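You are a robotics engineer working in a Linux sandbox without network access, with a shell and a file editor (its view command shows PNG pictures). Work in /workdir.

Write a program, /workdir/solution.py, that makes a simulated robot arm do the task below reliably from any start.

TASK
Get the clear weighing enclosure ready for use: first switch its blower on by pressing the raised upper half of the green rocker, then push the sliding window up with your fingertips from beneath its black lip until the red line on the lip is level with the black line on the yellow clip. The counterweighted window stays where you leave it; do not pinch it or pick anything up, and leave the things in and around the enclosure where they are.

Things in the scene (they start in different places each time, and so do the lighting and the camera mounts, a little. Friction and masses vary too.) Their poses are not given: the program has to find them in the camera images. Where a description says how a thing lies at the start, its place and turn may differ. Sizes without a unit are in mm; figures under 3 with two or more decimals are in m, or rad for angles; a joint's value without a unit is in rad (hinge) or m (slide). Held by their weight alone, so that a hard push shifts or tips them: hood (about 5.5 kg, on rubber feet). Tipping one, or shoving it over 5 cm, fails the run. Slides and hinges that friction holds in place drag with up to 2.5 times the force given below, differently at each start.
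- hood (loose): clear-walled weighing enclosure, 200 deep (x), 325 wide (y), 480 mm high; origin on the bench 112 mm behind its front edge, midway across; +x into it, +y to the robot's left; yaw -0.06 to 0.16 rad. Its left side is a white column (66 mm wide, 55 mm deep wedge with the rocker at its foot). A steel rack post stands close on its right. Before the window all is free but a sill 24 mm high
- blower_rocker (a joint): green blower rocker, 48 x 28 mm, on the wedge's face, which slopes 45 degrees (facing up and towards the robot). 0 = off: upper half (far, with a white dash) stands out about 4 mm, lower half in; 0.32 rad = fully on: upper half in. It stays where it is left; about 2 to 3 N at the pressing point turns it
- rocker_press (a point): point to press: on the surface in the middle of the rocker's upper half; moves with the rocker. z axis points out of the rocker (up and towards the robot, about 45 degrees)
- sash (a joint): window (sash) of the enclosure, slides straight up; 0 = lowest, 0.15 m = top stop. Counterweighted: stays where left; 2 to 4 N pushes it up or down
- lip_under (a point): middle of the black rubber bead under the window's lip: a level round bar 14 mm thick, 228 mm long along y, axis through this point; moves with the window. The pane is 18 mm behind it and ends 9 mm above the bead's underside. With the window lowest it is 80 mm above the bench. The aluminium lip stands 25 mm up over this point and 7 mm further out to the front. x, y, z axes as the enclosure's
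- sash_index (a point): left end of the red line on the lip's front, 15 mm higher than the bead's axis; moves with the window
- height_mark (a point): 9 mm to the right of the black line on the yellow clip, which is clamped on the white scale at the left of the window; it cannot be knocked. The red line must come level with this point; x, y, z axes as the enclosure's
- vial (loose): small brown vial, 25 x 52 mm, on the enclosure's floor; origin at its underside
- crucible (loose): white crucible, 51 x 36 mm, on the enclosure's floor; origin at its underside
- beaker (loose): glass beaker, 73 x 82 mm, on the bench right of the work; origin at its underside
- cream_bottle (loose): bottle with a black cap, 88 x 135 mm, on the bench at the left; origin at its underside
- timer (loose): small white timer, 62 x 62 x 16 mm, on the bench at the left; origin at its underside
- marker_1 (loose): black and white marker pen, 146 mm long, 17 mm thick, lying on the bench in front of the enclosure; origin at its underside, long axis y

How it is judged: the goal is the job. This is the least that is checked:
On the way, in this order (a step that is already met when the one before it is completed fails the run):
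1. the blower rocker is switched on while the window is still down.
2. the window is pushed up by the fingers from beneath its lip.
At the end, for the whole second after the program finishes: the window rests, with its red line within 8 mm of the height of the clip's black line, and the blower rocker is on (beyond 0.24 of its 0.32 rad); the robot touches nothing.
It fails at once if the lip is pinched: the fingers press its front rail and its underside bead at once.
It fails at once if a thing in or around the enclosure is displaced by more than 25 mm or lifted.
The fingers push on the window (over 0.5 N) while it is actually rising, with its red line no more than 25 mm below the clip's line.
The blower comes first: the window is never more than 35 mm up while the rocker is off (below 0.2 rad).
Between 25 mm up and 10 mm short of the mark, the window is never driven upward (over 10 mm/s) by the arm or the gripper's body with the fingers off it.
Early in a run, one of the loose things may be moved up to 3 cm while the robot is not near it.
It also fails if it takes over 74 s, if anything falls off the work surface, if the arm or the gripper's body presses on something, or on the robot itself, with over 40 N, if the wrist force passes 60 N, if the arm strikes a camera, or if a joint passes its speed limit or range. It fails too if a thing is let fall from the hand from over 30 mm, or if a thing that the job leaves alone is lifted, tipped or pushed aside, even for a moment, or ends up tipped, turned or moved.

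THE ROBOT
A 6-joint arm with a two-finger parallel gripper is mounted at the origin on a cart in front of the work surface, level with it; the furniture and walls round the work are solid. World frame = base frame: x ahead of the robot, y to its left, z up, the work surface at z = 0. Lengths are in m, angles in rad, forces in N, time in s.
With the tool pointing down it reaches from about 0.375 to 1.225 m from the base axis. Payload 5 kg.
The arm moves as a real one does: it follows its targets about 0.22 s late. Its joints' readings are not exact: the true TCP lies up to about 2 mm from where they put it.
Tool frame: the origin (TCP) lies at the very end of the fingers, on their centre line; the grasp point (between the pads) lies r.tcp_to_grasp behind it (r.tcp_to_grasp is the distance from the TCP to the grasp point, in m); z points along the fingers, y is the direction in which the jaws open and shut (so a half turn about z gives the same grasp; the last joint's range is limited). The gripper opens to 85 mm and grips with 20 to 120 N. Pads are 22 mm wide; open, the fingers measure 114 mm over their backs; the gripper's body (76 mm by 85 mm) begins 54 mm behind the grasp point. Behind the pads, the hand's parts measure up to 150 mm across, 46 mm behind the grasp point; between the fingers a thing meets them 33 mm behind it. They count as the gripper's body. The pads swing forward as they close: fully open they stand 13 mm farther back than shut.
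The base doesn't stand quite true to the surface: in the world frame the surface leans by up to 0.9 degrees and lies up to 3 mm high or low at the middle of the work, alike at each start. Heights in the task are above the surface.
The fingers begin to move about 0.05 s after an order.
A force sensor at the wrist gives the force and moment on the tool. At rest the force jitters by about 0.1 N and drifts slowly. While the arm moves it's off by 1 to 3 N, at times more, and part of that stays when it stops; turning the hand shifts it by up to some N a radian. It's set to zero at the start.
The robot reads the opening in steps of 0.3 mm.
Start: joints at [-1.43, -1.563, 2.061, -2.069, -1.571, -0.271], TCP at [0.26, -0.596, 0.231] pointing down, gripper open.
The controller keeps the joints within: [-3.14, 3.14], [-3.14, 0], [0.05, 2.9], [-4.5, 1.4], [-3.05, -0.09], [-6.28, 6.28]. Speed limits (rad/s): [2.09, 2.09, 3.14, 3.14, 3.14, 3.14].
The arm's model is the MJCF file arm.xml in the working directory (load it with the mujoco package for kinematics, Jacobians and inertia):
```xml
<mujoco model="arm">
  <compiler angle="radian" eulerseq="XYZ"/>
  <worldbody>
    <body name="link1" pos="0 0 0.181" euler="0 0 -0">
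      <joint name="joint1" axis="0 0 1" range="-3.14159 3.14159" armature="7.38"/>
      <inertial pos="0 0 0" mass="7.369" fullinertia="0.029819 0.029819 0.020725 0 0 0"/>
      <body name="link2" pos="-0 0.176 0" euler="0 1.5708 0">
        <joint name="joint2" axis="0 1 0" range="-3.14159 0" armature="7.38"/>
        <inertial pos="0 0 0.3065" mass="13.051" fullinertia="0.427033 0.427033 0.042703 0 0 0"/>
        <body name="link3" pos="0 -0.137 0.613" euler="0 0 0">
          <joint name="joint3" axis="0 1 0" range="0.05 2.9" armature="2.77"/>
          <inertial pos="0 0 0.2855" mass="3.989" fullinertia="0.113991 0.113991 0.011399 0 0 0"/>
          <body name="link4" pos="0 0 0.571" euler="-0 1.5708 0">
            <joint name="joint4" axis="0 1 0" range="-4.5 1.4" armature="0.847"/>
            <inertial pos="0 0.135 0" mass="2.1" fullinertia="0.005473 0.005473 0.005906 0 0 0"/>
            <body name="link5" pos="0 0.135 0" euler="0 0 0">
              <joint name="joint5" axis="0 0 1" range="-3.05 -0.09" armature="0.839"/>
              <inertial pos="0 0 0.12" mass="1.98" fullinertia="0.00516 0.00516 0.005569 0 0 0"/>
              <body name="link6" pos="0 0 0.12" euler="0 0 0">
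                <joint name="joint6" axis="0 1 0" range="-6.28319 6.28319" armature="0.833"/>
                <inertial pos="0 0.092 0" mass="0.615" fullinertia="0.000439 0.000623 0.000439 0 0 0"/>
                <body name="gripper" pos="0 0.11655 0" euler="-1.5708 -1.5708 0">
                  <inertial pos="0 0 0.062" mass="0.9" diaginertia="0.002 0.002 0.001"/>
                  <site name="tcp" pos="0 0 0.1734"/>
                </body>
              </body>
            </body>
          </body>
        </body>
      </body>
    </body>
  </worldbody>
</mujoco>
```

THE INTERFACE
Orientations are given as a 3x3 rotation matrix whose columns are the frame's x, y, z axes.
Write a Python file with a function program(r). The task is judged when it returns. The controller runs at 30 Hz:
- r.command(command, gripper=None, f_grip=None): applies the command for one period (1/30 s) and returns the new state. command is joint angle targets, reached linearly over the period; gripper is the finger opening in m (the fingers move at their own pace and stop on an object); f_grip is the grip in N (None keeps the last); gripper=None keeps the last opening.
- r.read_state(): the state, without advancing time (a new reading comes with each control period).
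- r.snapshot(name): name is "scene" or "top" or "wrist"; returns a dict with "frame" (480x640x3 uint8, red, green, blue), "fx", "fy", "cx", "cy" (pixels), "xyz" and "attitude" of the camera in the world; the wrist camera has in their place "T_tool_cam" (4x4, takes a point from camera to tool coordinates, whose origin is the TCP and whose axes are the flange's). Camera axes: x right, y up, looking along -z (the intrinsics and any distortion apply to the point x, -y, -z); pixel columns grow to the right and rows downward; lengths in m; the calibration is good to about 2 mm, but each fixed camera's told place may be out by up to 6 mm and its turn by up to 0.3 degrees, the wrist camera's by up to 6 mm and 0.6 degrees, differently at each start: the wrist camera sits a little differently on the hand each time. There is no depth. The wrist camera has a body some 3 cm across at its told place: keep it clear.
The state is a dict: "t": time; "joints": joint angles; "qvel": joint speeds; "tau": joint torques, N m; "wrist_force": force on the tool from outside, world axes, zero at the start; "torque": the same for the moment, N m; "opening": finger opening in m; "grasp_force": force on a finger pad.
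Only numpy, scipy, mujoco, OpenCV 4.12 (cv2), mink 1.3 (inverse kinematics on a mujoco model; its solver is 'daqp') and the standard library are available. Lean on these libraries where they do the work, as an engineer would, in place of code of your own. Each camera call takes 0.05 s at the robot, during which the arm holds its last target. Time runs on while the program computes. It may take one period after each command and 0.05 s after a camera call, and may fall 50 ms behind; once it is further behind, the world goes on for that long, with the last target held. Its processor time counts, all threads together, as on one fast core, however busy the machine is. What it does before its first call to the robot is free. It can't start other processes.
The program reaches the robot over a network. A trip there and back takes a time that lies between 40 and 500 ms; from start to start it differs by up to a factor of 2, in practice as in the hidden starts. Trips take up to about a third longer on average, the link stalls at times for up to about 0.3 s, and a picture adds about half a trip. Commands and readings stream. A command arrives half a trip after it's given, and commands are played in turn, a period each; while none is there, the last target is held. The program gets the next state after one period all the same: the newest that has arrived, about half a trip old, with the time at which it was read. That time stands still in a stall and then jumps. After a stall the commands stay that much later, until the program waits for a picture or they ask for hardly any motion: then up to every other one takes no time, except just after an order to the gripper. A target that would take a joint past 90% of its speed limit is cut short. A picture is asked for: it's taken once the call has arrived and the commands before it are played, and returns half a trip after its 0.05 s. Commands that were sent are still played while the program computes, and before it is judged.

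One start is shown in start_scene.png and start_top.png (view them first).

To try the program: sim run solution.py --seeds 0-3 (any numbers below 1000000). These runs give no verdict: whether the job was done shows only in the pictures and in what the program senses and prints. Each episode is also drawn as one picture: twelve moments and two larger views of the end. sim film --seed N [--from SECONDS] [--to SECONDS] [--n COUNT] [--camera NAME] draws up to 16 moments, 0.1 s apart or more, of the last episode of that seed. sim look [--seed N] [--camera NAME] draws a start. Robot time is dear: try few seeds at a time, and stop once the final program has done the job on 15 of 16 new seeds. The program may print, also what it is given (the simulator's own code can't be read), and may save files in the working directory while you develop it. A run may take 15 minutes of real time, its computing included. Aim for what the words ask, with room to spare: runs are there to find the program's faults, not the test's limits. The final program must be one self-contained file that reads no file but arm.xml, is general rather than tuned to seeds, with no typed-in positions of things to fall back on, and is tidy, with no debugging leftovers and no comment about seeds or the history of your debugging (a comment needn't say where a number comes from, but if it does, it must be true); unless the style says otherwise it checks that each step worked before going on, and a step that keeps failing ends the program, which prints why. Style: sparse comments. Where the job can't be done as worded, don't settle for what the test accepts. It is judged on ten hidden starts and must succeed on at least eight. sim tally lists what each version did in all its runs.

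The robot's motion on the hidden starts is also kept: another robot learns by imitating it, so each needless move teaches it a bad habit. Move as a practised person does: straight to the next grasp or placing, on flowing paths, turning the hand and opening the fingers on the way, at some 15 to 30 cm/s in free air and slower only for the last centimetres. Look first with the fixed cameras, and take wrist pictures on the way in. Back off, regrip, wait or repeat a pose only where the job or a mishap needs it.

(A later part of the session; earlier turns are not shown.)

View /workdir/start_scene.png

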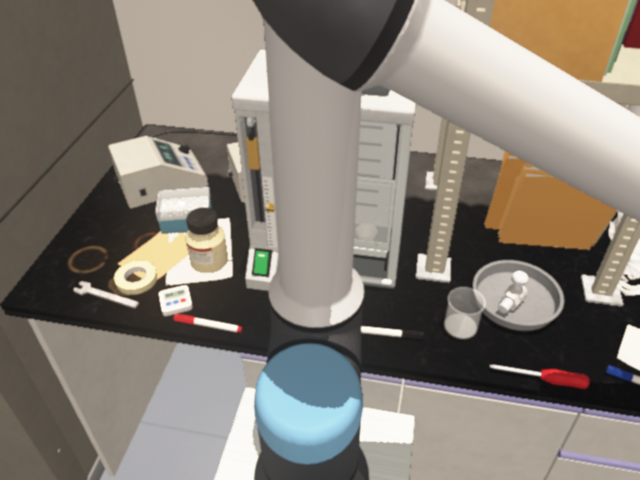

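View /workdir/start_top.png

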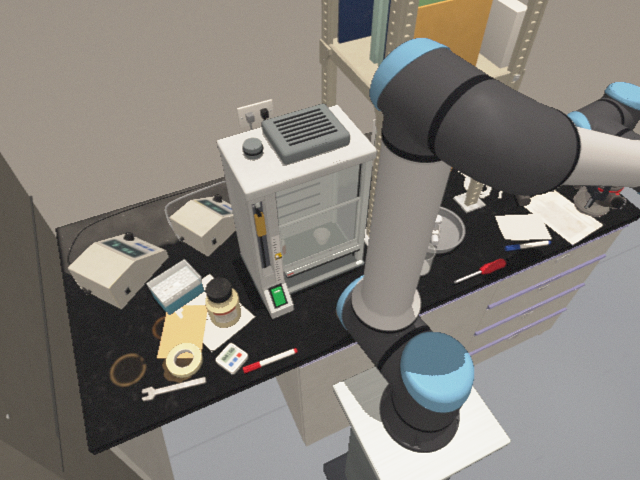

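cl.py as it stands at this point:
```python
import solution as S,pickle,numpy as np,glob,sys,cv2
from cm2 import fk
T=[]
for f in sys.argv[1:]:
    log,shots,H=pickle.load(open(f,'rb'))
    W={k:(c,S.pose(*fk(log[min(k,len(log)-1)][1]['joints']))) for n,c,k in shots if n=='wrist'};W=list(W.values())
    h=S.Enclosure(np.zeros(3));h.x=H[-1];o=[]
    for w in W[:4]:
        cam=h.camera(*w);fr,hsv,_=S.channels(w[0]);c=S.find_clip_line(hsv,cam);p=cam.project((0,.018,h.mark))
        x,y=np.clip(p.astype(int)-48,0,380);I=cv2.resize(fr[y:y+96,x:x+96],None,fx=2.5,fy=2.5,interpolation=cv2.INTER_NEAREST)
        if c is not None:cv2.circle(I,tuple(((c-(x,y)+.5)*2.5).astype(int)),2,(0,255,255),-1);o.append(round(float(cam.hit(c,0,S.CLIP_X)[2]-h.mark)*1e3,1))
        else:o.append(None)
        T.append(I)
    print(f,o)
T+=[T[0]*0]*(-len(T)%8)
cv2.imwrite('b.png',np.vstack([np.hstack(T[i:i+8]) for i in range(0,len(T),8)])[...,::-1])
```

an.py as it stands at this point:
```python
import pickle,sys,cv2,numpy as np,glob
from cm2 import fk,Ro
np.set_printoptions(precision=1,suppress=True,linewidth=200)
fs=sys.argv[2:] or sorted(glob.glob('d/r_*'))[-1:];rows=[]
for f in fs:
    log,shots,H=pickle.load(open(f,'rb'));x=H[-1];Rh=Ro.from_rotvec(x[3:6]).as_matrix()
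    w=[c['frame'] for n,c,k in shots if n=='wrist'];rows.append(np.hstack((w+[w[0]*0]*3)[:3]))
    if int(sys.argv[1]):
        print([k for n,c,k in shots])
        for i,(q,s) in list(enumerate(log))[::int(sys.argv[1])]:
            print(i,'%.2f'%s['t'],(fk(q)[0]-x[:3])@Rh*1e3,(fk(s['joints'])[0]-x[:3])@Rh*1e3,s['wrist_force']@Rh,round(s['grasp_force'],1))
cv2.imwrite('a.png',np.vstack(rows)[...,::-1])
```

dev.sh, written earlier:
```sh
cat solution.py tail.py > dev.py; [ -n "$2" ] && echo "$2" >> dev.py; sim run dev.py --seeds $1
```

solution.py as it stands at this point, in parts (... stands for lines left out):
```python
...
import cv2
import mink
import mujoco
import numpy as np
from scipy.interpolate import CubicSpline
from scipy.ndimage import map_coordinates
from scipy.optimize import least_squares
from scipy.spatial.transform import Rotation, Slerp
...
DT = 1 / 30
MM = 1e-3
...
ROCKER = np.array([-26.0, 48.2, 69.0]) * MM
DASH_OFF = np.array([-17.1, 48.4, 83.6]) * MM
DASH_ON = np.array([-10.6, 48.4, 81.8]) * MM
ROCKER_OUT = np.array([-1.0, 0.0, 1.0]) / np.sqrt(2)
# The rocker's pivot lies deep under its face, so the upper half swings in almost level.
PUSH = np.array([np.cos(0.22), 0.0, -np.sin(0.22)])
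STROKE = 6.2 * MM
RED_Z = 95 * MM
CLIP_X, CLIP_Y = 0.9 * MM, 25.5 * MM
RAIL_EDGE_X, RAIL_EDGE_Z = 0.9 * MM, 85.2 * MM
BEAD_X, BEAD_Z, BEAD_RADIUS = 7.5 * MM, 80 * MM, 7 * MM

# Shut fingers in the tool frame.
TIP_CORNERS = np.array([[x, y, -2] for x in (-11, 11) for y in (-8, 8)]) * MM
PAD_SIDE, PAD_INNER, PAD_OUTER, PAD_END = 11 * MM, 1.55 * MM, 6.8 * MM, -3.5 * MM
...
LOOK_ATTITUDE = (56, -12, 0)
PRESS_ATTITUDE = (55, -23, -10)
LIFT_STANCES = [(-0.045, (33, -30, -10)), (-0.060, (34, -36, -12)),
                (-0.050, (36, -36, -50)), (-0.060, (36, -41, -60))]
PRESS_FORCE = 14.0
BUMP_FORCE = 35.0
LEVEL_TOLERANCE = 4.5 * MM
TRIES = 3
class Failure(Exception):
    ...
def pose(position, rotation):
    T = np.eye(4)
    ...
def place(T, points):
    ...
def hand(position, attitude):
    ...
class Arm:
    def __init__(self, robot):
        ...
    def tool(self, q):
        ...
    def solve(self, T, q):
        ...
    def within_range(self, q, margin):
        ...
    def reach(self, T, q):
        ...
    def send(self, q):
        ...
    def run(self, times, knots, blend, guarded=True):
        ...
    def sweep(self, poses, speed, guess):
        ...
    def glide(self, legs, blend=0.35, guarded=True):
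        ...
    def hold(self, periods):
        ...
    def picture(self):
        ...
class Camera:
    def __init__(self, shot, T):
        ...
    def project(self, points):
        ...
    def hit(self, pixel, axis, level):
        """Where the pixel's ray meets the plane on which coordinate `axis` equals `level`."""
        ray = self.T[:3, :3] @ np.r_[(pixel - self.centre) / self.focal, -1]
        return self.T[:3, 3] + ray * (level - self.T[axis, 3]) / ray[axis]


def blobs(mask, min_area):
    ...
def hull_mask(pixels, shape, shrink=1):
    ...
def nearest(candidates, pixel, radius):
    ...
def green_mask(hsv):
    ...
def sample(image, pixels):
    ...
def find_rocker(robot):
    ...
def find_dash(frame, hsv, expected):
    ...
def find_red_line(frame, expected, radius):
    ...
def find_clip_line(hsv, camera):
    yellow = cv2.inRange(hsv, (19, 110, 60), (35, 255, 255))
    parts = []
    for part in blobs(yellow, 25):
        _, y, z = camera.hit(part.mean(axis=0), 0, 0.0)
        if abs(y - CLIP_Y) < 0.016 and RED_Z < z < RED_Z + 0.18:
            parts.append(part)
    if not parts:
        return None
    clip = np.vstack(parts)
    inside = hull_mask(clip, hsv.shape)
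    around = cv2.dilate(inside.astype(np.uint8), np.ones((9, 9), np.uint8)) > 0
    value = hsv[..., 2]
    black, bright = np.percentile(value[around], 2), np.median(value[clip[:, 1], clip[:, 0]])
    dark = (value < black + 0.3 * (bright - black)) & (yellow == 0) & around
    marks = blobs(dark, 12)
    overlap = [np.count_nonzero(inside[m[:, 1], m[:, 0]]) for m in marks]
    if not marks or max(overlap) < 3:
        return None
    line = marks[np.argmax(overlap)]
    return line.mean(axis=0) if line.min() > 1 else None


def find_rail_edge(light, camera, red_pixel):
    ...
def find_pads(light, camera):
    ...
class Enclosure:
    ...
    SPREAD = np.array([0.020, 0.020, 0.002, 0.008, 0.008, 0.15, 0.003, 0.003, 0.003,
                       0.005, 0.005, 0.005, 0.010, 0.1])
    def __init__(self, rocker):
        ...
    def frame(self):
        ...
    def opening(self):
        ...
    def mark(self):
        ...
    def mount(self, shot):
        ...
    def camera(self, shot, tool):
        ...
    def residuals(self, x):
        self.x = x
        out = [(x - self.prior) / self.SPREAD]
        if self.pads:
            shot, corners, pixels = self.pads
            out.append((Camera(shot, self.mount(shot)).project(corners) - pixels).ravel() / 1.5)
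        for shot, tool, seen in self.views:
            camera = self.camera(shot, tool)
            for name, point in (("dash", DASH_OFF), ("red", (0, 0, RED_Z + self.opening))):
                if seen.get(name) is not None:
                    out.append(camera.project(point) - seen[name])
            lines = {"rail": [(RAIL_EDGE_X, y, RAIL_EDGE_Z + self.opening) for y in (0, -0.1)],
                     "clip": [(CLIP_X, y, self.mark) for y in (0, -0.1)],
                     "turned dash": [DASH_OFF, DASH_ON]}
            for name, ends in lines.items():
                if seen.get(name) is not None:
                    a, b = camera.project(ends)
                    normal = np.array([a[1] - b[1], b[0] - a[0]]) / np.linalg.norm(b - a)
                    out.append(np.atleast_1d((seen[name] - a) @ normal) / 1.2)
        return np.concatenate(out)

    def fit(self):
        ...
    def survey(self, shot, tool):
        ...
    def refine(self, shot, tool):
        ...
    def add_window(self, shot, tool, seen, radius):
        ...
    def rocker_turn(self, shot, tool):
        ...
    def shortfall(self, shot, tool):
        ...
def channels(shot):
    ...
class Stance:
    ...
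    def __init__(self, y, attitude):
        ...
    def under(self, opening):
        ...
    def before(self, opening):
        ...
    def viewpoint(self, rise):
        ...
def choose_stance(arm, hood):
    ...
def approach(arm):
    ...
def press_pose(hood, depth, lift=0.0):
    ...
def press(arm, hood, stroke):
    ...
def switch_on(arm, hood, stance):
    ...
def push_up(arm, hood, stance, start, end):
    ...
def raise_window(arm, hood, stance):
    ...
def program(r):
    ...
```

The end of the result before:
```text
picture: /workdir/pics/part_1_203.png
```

```bash
cd /workdir; bash dev.sh 203; F=$(ls d/r_* | tail -1); python rep.py $F; python cl.py $F; python an.py 0 $F; python - <<'E'
import cv2,numpy as np
cv2.imwrite('a.png',np.vstack([cv2.imread('a.png'),cv2.resize(cv2.imread('b.png')[:,:960],None,fx=2,fy=2)]))
E
```

View /workdir/a.png

```text
seed 203: ran (17.69 s, 0.06 s of it while the program computed)
  peaks (forces smoothed over 0.04 s; joint_speed as a share of its limit): {'wrist_N': 12.91, 'joint_speed': 0.46}
  printed:
    fit 0.5 [471.4, 138.3, -0.0, 0.1, 0.0, 8.0, -0.6, 0.1, 1.5, 0.4, 0.3, 0.0, 8.0, 180.0] [] True
    fit 0.6 [471.0, 138.4, -0.4, -0.3, 0.2, -6.9, -0.6, 0.1, 1.9, 0.5, 0.5, -0.0, 4.6, 200.9] [] True
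    fit 1.2 [470.3, 137.5, 0.2, 0.4, -2.0, -10.9, -1.4, 0.8, 2.9, -2.9, -3.9, -1.7, 4.6, 202.7] [] True
    Done: blower on, red line -0.2 mm from the mark.
    d/r_215282527.pkl
seed 203 drawn, picture: /workdir/pics/film_23_203.png
1 run
d/r_215282527.pkl True [470.9 138.4  -0.4  -0.3   0.2  -6.9  -0.6   0.1   1.9   0.5   0.5  -0.    4.6 200.9]
          None [470.2 137.5   0.3   0.4  -2.  -11.1  -1.5   0.9   3.   -3.   -4.2  -1.8   4.6 202.8] touch -0.6 0.2 turn 0.90 res 1.3
           first contact [-0.4  0.   1.4] [-0.3  0.   2.9] top [-0.1 -0.   0.3] seen -4.6 seen-top -4.9 [ 33 -30 -10]
d/r_215282527.pkl [-0.3, 0.0, 1.5, 5.2]
```

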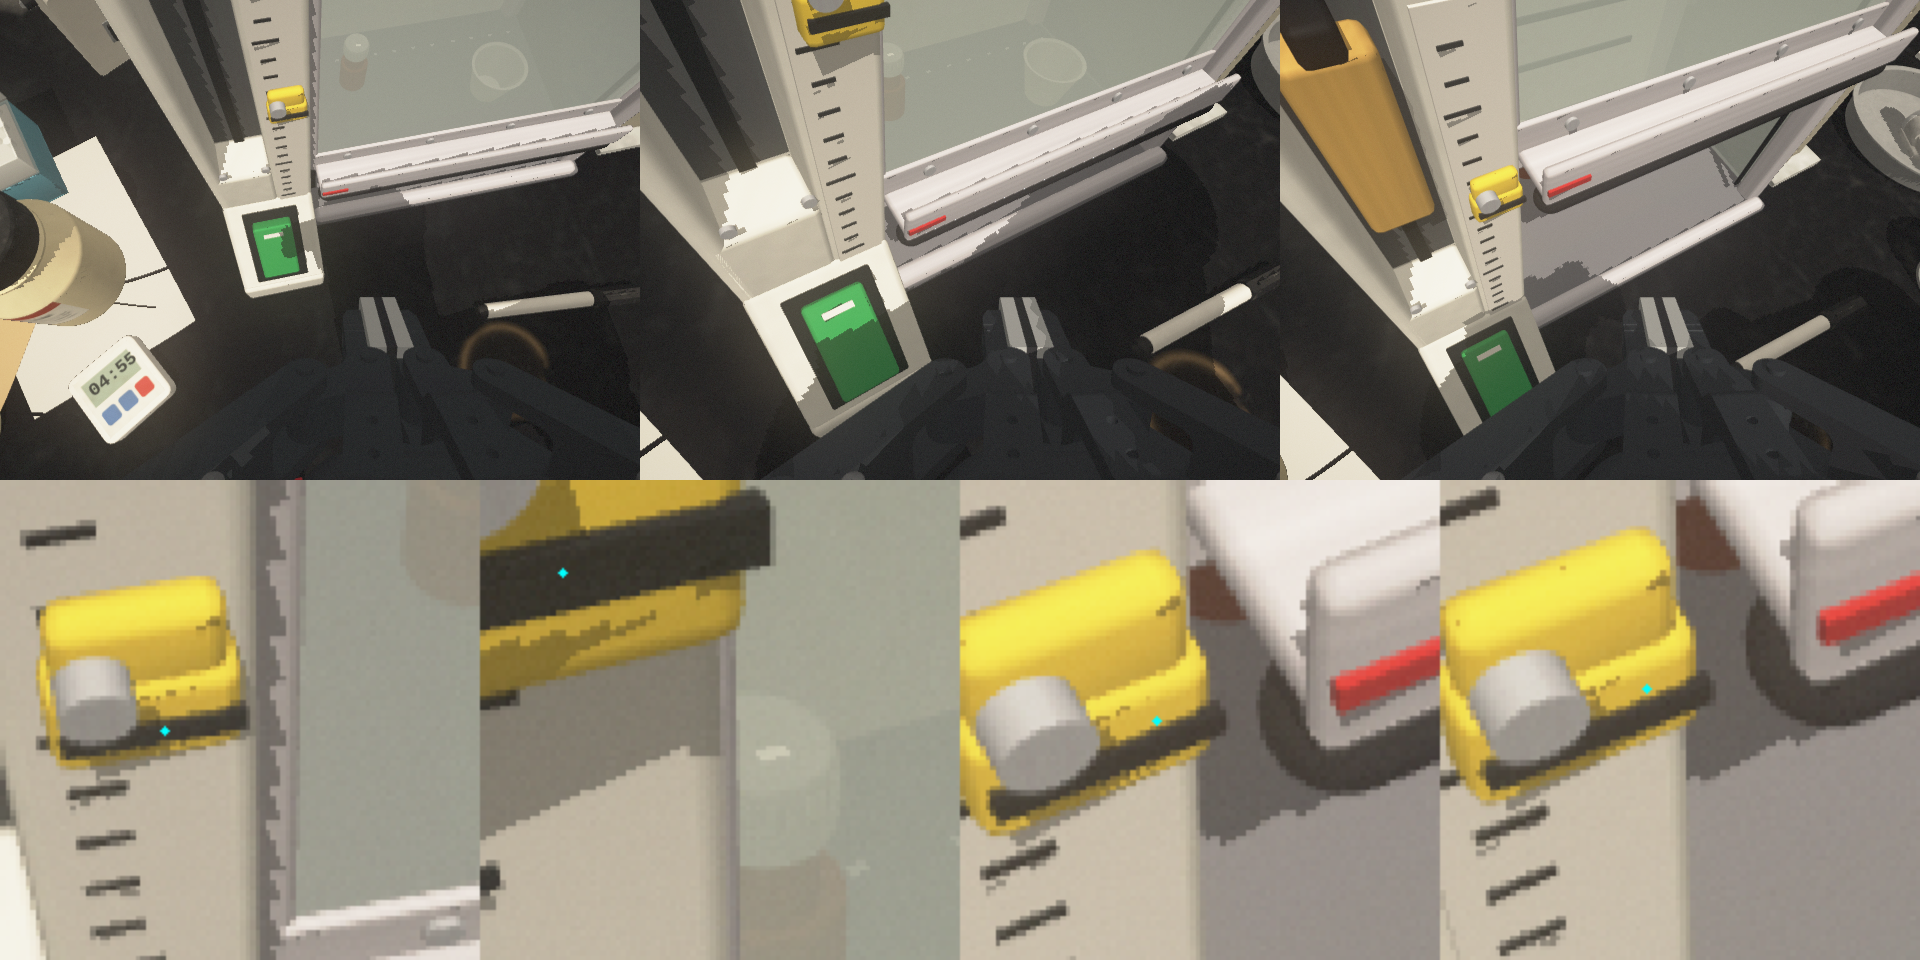

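```bash
cd /workdir; python - <<'E'
s=open('solution.py').read()
s=s.replace('''        ray = self.T[:3, :3] @ np.r_[(pixel - self.centre) / self.focal, -1]
        return self.T[:3, 3] + ray * (level - self.T[axis, 3]) / ray[axis]
''','''        ray = (pixel - self.centre) / self.focal @ self.T[:3, :2].T - self.T[:3, 2]
        return self.T[:3, 3] + ray * (level - self.T[axis, 3]) / ray[..., [axis]]
''')
s=s.replace('''    marks = blobs(dark, 12)
''','''    # Dark things behind the clip adjoin the line's ends, so only its middle is used.
    rows, columns = np.nonzero(dark)
    dark[rows, columns] = abs(camera.hit(np.c_[columns, rows], 0, CLIP_X)[:, 1] - CLIP_Y) < 0.007
    marks = blobs(dark, 10)
''')
open('solution.py','w').write(s)
E
python cl.py $(ls d/r_* | tail -10); python rep.py 850400 901916 932514 074083 074541 106699 282527 | grep -v '^[0-9]* True' | cut -c1-200;  python rep.py 078591 132583 879839| cut -c1-120
```

View /workdir/b.png

```text
d/r_214850400.pkl [-1.9, -1.0, -3.0, -2.4]
d/r_214879839.pkl [-1.6, None, -1.5, -1.6]
d/r_214901916.pkl [-1.5, -0.9, -3.1]
d/r_214932514.pkl [-2.3, -1.0, -1.7, -0.7]
d/r_215074083.pkl [-0.9, 0.0, -0.4]
d/r_215074541.pkl [-1.0, None, -0.8]
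d/r_215078591.pkl [-0.5, -0.3, 0.1, -0.5]
d/r_215106699.pkl [-0.1, None, -0.6]
d/r_215132583.pkl [-0.1, -0.2, -0.1, 0.5]
d/r_215282527.pkl [-0.3, 0.0, -1.5, 1.8]
          None [482.3 157.4   1.1   0.4  -2.1  66.3  -1.8   2.1  -0.5  -1.4  -5.5  -1.6   2.8 176. ] touch -1.1 -0.2 turn 1.03 res 1.1
           first contact [-1.7 -0.2 -0.8] [-1.2 -0.2  1.6] top [-0.6 -0.3  0.7] seen 2.6 seen-top 2.0 [ 33 -30 -10]
          None [418.8 138.2   0.2  -0.9  -1.8  80.9   1.7   5.   -0.4  -2.1  -2.1  -1.2   9.1 199.4] touch -0.6 0.2 turn 0.97 res 1.7
           first contact [-0.1 -1.1  0.6] [ 0.1 -1.   2.5] top [ 0.4 -1.2 -0.9] seen 0.1 seen-top 1.1 [ 34 -36 -12]
          None [439.8 225.3   0.9  -0.2  -2.4  -6.1  -2.9  -3.    0.8  -1.4  -5.6  -2.2   1.8 171.8] touch -1.9 -1.4 turn 1.07 res 1.5
           first contact [-2.  -0.1  0.4] [-1.7 -0.1  2. ] top [-1.2 -0.2 -0. ] seen 0.1 seen-top 0.1 [ 33 -30 -10]
          None [451.6 203.9   0.2   0.7  -2.6   5.3   0.2  -2.5   2.4  -0.6  -3.3  -0.7  13.1 176.5] touch -0.6 -0.6 turn 0.97 res 1.0
           first contact [-0.5  0.1  1.9] [-0.4  0.1  3.8] top [-0.1 -0.   0.6] seen -0.5 seen-top -1.0 [ 33 -30 -10]
          None [491.9 141.9   0.3   0.8  -0.1  47.9  -1.2   4.   -0.8  -0.9  -1.9  -0.7  10.3 207.3] touch 0.3 0.8 turn 0.98 res 1.3
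           first contact [-0.6  0.1 -0.9] [-0.3  0.1  0.8] top [0.1 0.1 0.9] seen 1.4 seen-top 0.6 [ 33 -30 -10]
          None [451.4 111.9   2.1  -0.6  -0.7  72.   -1.1   3.9   0.1  -5.6  -6.7  -1.7  13.5 201.6] touch -0.7 1.7 turn 0.80 res 1.3
           first contact [-0.6 -0.1  0.6] [-0.4 -0.1  2. ] top [-0.2 -0.1  0.3] seen -1.8 seen-top -2.1 [ 36 -36 -50]
          None [470.3 137.5   0.3   0.4  -2.3 -11.1  -1.5   0.8   3.   -2.9  -4.2  -1.8   4.7 202.8] touch -0.6 0.2 turn 0.90 res 1.3
           first contact [-0.4  0.   1.4] [-0.3  0.   2.9] top [-0.1 -0.   0.2] seen -1.6 seen-top -1.8 [ 33 -30 -10]
078591 True [431.4 163.7   0.1   0.    0.4 -53.1   0.2   4.3  -0.5   1.9  -0.1   0.3  18.5 183.7]
          None [431.1 163.3   0.3   0.2   0.1 -54.3   0.1   4.2  -0.8   1.8  -0.5   0.5  18.8 183.9] touch -0.8 -0.5 tur
132583 True [422.7 134.6   0.1   0.1  -0.   37.3  -4.4  -1.5  -2.5  -0.8   1.6  -0.5  12.8 145.1]
          None [422.6 134.5   0.    0.2  -0.1  36.1  -4.5  -1.5  -2.4  -1.    1.5  -0.3  12.9 145.2] touch -0.3 -0.3 tur
           first contact [-28.3  89.7   4.5] [-27.9  89.7   4.4] top [-27.9  89.7 -32.9] seen -38.1 seen-top -5.2 [ 33 -
879839 True [431.2 172.9   0.1   0.2   0.1 -50.4  -2.1   4.1  -2.5   1.6   0.7   0.1  15.1 206. ]
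          None [430.3 171.4   1.3  -0.2  -0.5 -55.   -3.4   5.   -0.7  -1.5  -6.8  -1.   16.4 207.7] touch -0.1 0.8 turn
```

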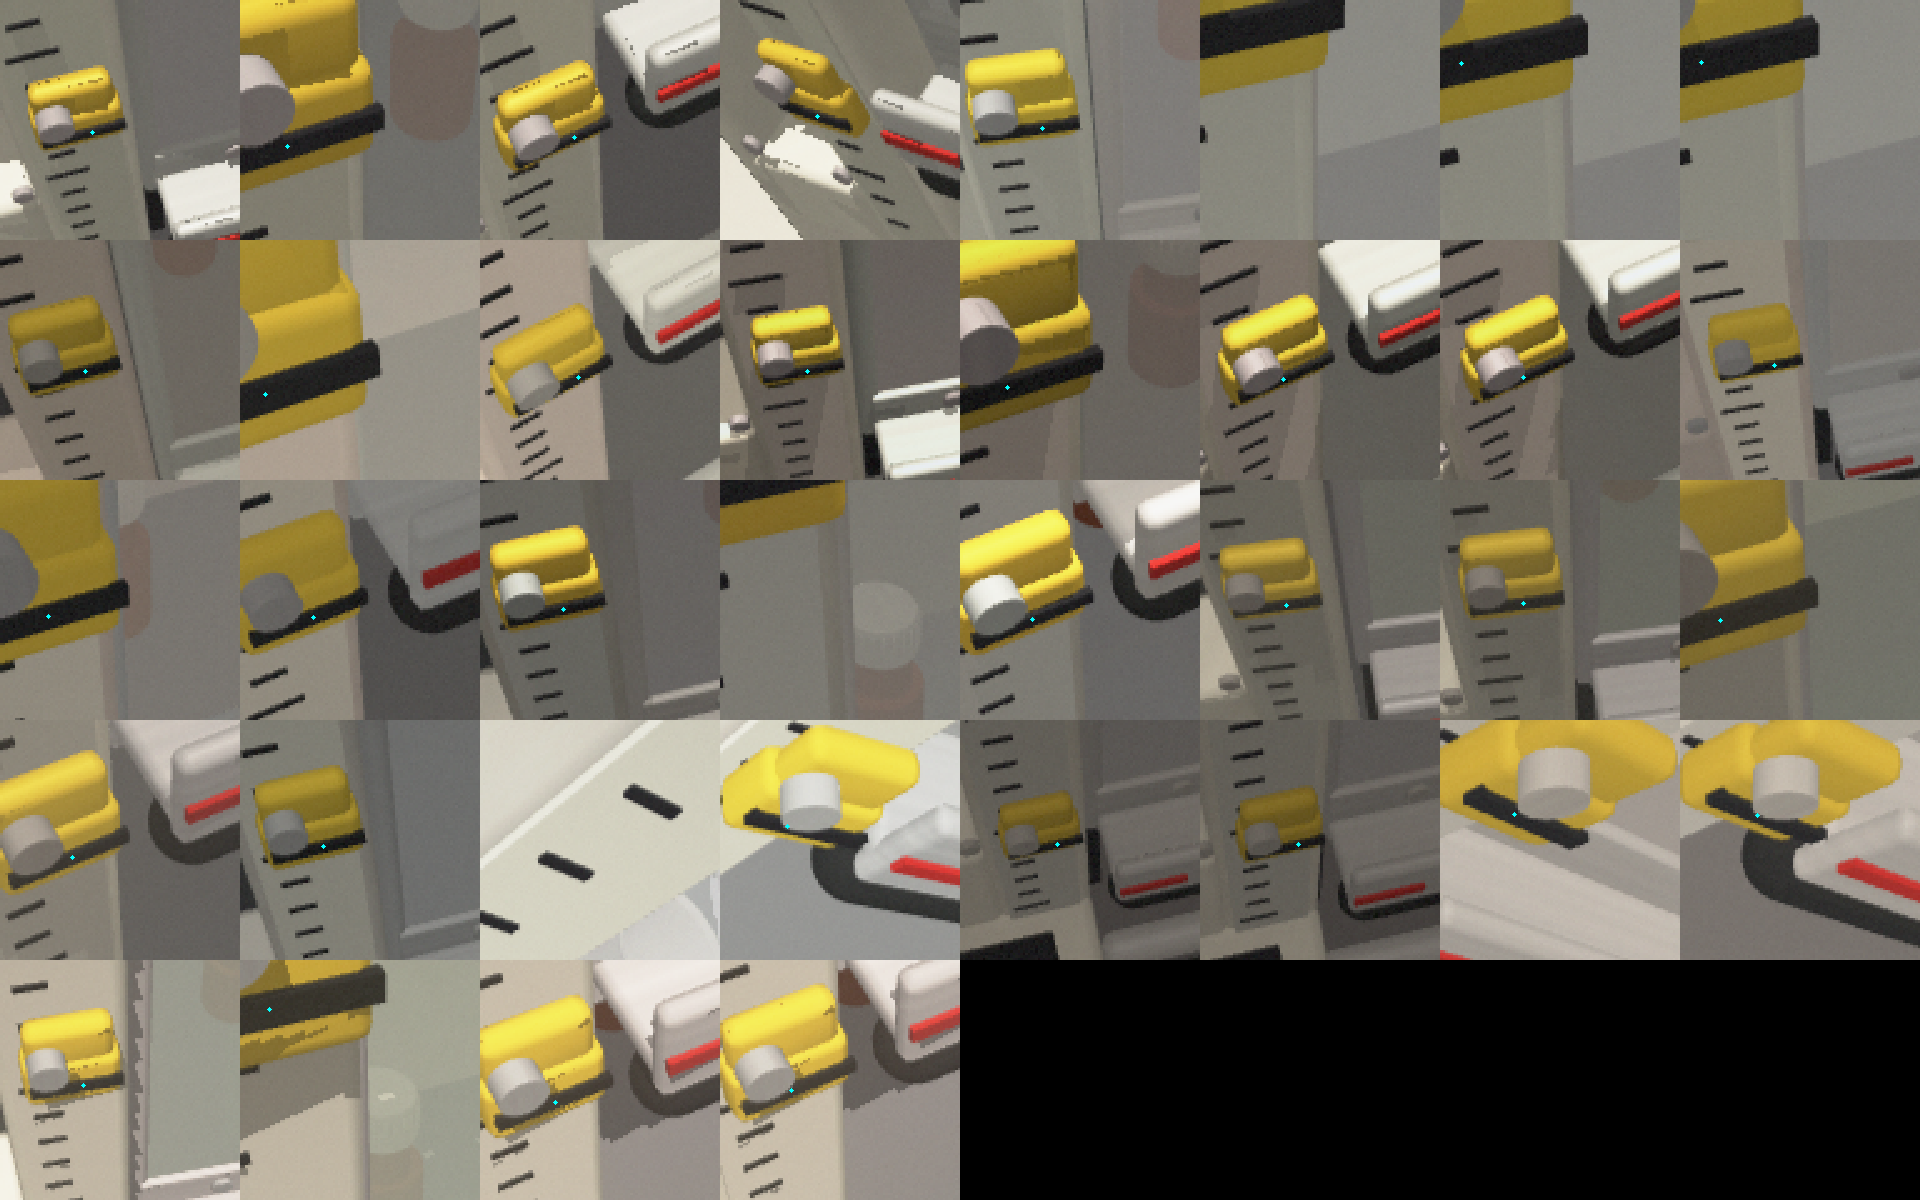

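```bash
cd /workdir; python cal.py | grep -v "{'red" 
```

```text
3 [483.3 158.3  -0.8  11.1  -4.2  73.8  -2.    1.2  -1.8   2.6  -6.4  -0.8   3.  176.9  82.4] short -0.5212798377614986
0 [430.1 172.2   0.3   0.3   1.3 -52.7  -3.    5.   -0.8  -2.2  -4.2  -0.8  17.  210.   80. ] short 34.95177332516292
34 [418.4 139.1  -0.1   5.8  -2.5  81.3   1.6   5.3   0.   -3.7  -2.   -1.2  10.5 201.5 104.5] short 2.0209726818806866
5 [439.8 225.4   0.9   3.9  -5.2  -5.7  -2.7  -3.3  -0.1  -0.7  -5.5  -2.1   1.8 172.5  75.5] short 1.9584443053805578
[-16.8  48.2  84.1   6.6  -0.   -2.3   0.    0.8  85.7  -0.   -0. ]
```

```bash
cd /workdir; python - <<'E'
s=open('solution.py').read()
s=s.replace("CLIP_X, CLIP_Y = 0.9 * MM, 25.5 * MM","CLIP_Y = 25.5 * MM").replace("(CLIP_X, y,","(0, y,").replace("CLIP_X","0.0")
open('solution.py','w').write(s)
E
sed -i 's/S.CLIP_X/0./' cl.py; sim run solution.py --seeds 300-303 | grep -v 'printed\|drawn'; sim run solution.py --seeds 304-307| grep -v 'printed\|drawn'
```

```text
seed 300: ran (13.68 s, 0.07 s of it while the program computed)
  peaks (forces smoothed over 0.04 s; joint_speed as a share of its limit): {'wrist_N': 11.41, 'joint_speed': 0.49}
    Done: blower on, red line -1.3 mm from the mark.
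seed 301: ran (14.21 s, 0.07 s of it while the program computed)
  peaks (forces smoothed over 0.04 s; joint_speed as a share of its limit): {'wrist_N': 8.36, 'joint_speed': 0.55}
    Done: blower on, red line -0.5 mm from the mark.
seed 302: ran (14.06 s, 0.06 s of it while the program computed)
  peaks (forces smoothed over 0.04 s; joint_speed as a share of its limit): {'wrist_N': 15.7, 'joint_speed': 0.52}
    Done: blower on, red line -0.6 mm from the mark.
seed 303: ran (13.6 s, 0.07 s of it while the program computed)
  peaks (forces smoothed over 0.04 s; joint_speed as a share of its limit): {'wrist_N': 12.12, 'joint_speed': 0.55}
    Done: blower on, red line -1.2 mm from the mark.
4 run
seed 304: ran (14.19 s, 0.06 s of it while the program computed)
  peaks (forces smoothed over 0.04 s; joint_speed as a share of its limit): {'wrist_N': 18.01, 'joint_speed': 0.49}
    Done: blower on, red line -0.2 mm from the mark.
seed 305: ran (14.15 s, 0.07 s of it while the program computed)
  peaks (forces smoothed over 0.04 s; joint_speed as a share of its limit): {'wrist_N': 7.42, 'joint_speed': 0.51}
    Done: blower on, red line -1.9 mm from the mark.
seed 306: ran (13.93 s, 0.07 s of it while the program computed)
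  peaks (forces smoothed over 0.04 s; joint_speed as a share of its limit): {'wrist_N': 8.75, 'joint_speed': 0.46}
    Done: blower on, red line -1.5 mm from the mark.
seed 307: ran (14.34 s, 0.06 s of it while the program computed)
  peaks (forces smoothed over 0.04 s; joint_speed as a share of its limit): {'wrist_N': 11.65, 'joint_speed': 0.52}
    Done: blower on, red line -1.5 mm from the mark.
4 run
```

```bash
cd /workdir; sim run solution.py --seeds 308-311 | grep -v 'printed\|drawn'; sim run solution.py --seeds 312-315| grep -v 'printed\|drawn'; python - <<'E'
import cv2,glob,numpy as np
I=[cv2.imread(glob.glob(f'pics/film_*_{s}.png')[0]) for s in range(300,316)]
W=[i[675:1125,0:480] for i in I];cv2.imwrite('a.png',np.vstack([np.hstack(W[k:k+4]) for k in range(0,16,4)]))
W=[cv2.resize(np.hstack([i[40:190,20:260],i[490:640,920:1160]]),None,fx=1,fy=1) for i in I];cv2.imwrite('b.png',np.vstack([np.hstack(W[k:k+4]) for k in range(0,16,4)]))
E
sim film --seed 304 --from 5.5 --to 12.5 --n 12 --camera top; sim tally
```

View /workdir/a.png

View /workdir/b.png

```text
seed 308: ran (13.81 s, 0.06 s of it while the program computed)
  peaks (forces smoothed over 0.04 s; joint_speed as a share of its limit): {'wrist_N': 11.63, 'joint_speed': 0.47}
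    Done: blower on, red line +0.1 mm from the mark.
seed 309: ran (14.15 s, 0.07 s of it while the program computed)
  peaks (forces smoothed over 0.04 s; joint_speed as a share of its limit): {'wrist_N': 19.29, 'joint_speed': 0.46}
    Done: blower on, red line +1.4 mm from the mark.
seed 310: ran (14.04 s, 0.06 s of it while the program computed)
  peaks (forces smoothed over 0.04 s; joint_speed as a share of its limit): {'wrist_N': 7.34, 'joint_speed': 0.54}
    Done: blower on, red line +0.7 mm from the mark.
seed 311: ran (14.22 s, 0.07 s of it while the program computed)
  peaks (forces smoothed over 0.04 s; joint_speed as a share of its limit): {'wrist_N': 9.41, 'joint_speed': 0.51}
    Done: blower on, red line -1.9 mm from the mark.
4 run
seed 312: ran (15.0 s, 0.06 s of it while the program computed)
  peaks (forces smoothed over 0.04 s; joint_speed as a share of its limit): {'wrist_N': 14.84, 'joint_speed': 0.55}
    Done: blower on, red line +0.3 mm from the mark.
seed 313: ran (13.9 s, 0.06 s of it while the program computed)
  peaks (forces smoothed over 0.04 s; joint_speed as a share of its limit): {'wrist_N': 10.46, 'joint_speed': 0.52}
    Done: blower on, red line +2.5 mm from the mark.
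seed 314: ran (13.92 s, 0.06 s of it while the program computed)
  peaks (forces smoothed over 0.04 s; joint_speed as a share of its limit): {'wrist_N': 10.88, 'joint_speed': 0.51}
    Done: blower on, red line +0.6 mm from the mark.
seed 315: ran (13.89 s, 0.05 s of it while the program computed)
  peaks (forces smoothed over 0.04 s; joint_speed as a share of its limit): {'wrist_N': 6.74, 'joint_speed': 0.51}
    Done: blower on, red line -1.0 mm from the mark.
4 run
picture: /workdir/pics/part_2_304.png
versions 1-2: 5 runs
version 3, dev.py: 1 runs, on seeds 3; peak wrist force 14 N, highest fall 0 mm, largest shift of a thing to be left alone 0 mm
version 4, dev.py: 1 runs, on seeds 3; peak wrist force 57 N, highest fall 0 mm, largest shift of a thing to be left alone 2 mm
version 5, dev.py: 1 runs, on seeds 3; peak wrist force 12 N, highest fall 0 mm, largest shift of a thing to be left alone 0 mm
version 6, dev.py: 1 runs, on seeds 3; peak wrist force 12 N, highest fall 0 mm, largest shift of a thing to be left alone 0 mm
version 7, dev.py: 1 runs, on seeds 3; peak wrist force 12 N, highest fall 0 mm, largest shift of a thing to be left alone 0 mm
version 8, dev.py: 3 runs, on seeds 0,5,34; peak wrist force 29 N, highest fall 0 mm, largest shift of a thing to be left alone 0 mm
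version 9, dev.py: 3 runs, on seeds 100-102; peak wrist force 8 N, highest fall 0 mm, largest shift of a thing to be left alone 0 mm
version 10, dev.py: 1 runs, on seeds 30; peak wrist force 7 N, highest fall 0 mm, largest shift of a thing to be left alone 0 mm
version 11, dev.py: 1 runs, on seeds 31; peak wrist force 5 N, highest fall 0 mm, largest shift of a thing to be left alone 0 mm
version 12, solution.py: 4 runs, on seeds 200-203; peak wrist force 16 N, highest fall 0 mm, largest shift of a thing to be left alone 0 mm
version 13, dev.py: 1 runs, on seeds 203; peak wrist force 13 N, highest fall 0 mm, largest shift of a thing to be left alone 0 mm
version 14, solution.py as it stands: 16 runs, on seeds 300-315; peak wrist force 19 N, highest fall 0 mm, largest shift of a thing to be left alone 0 mm
```

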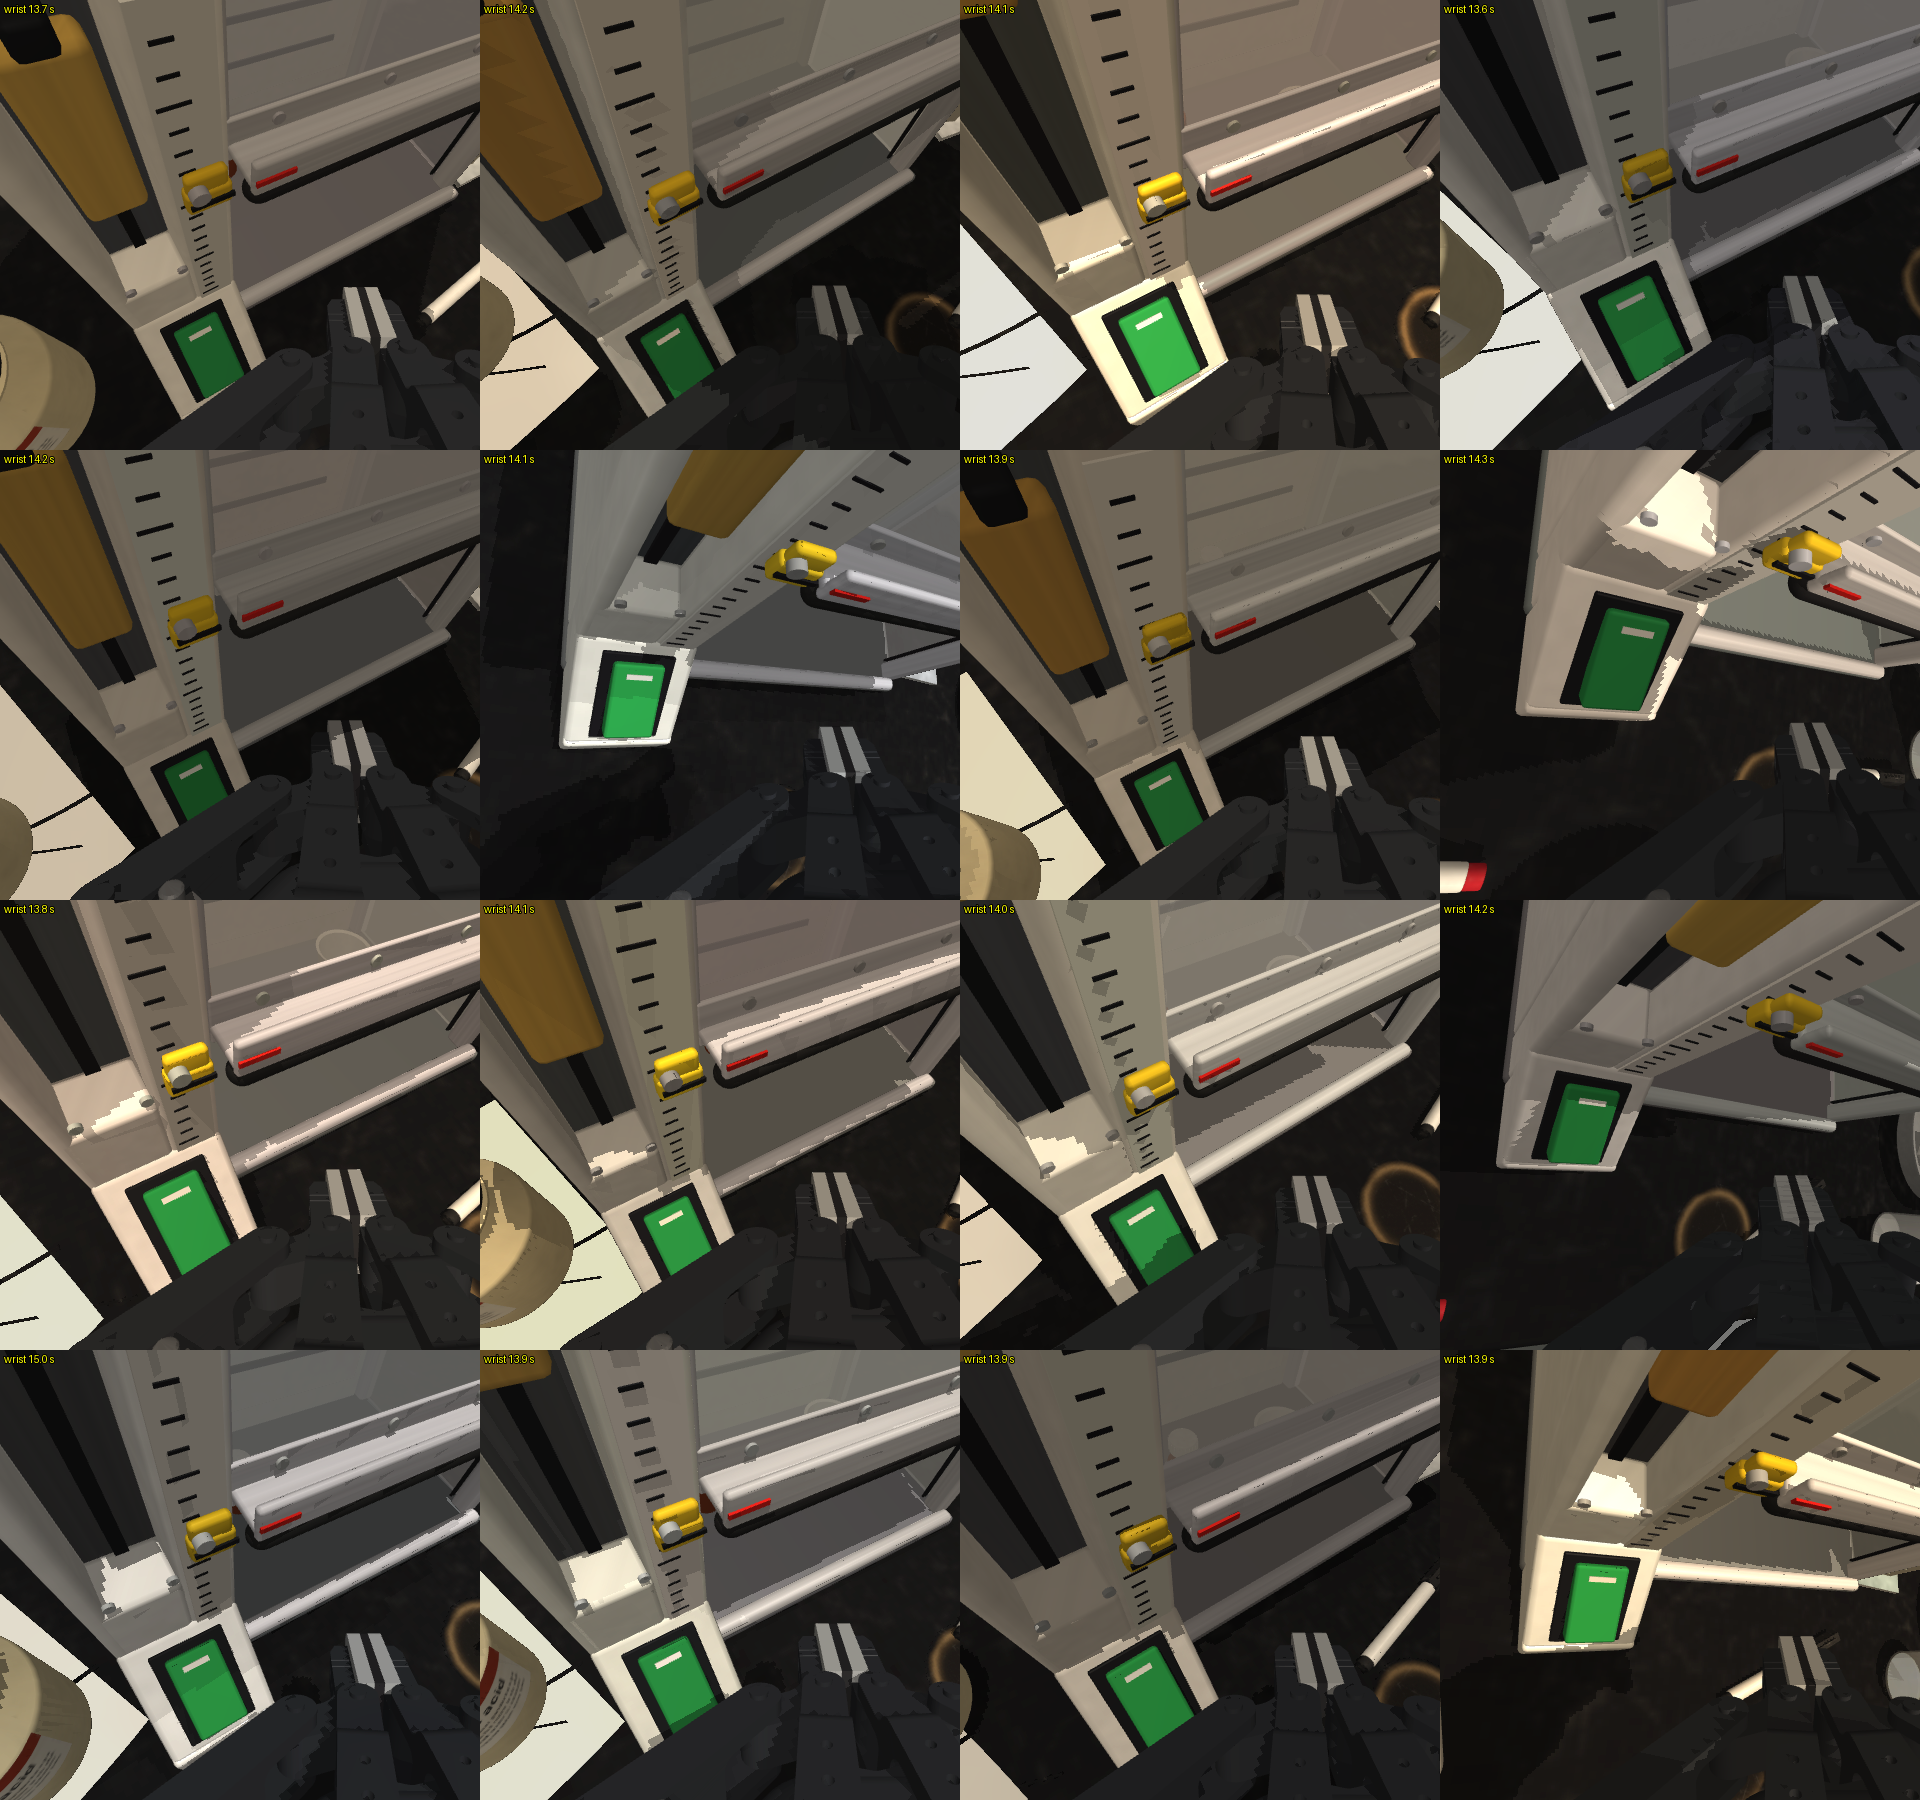

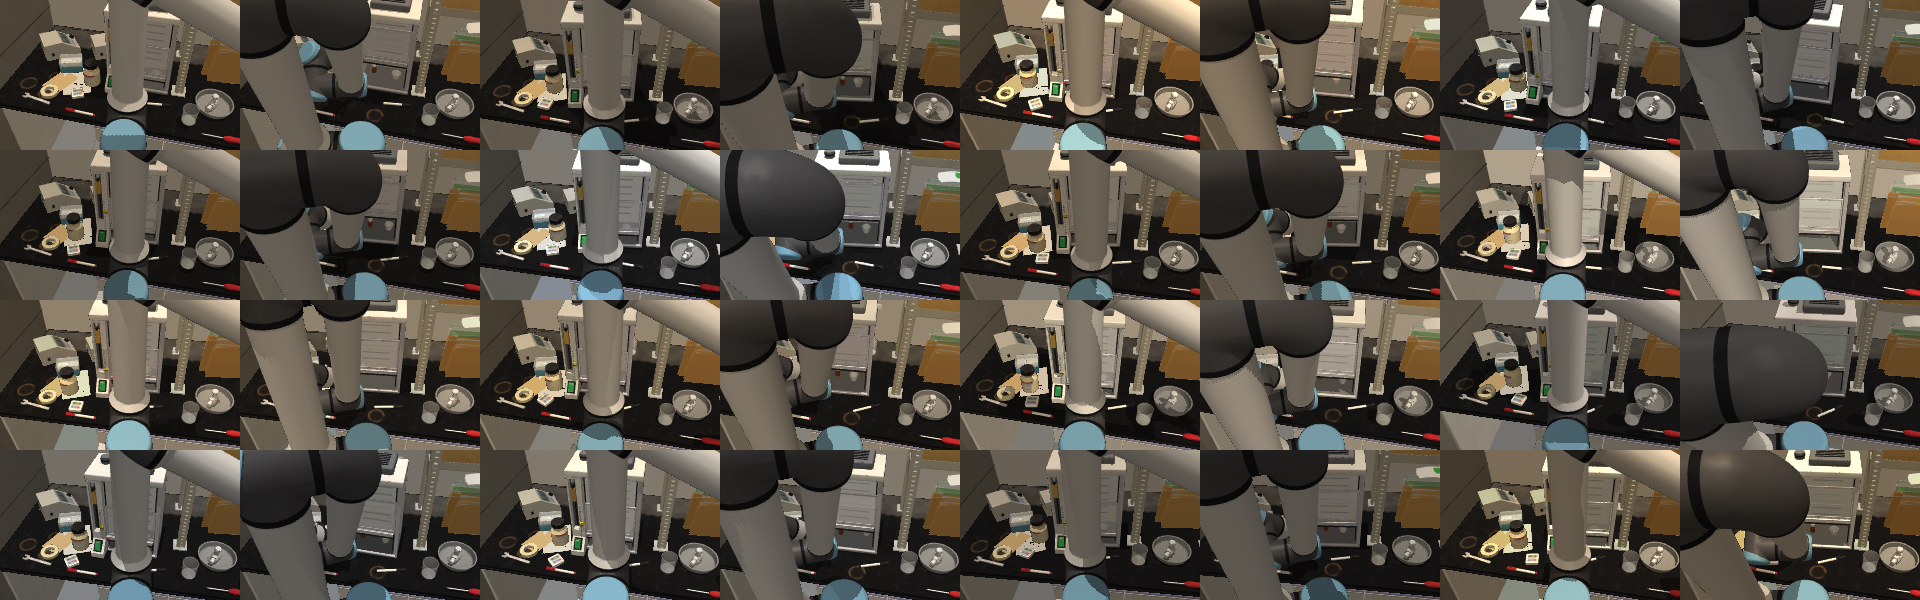

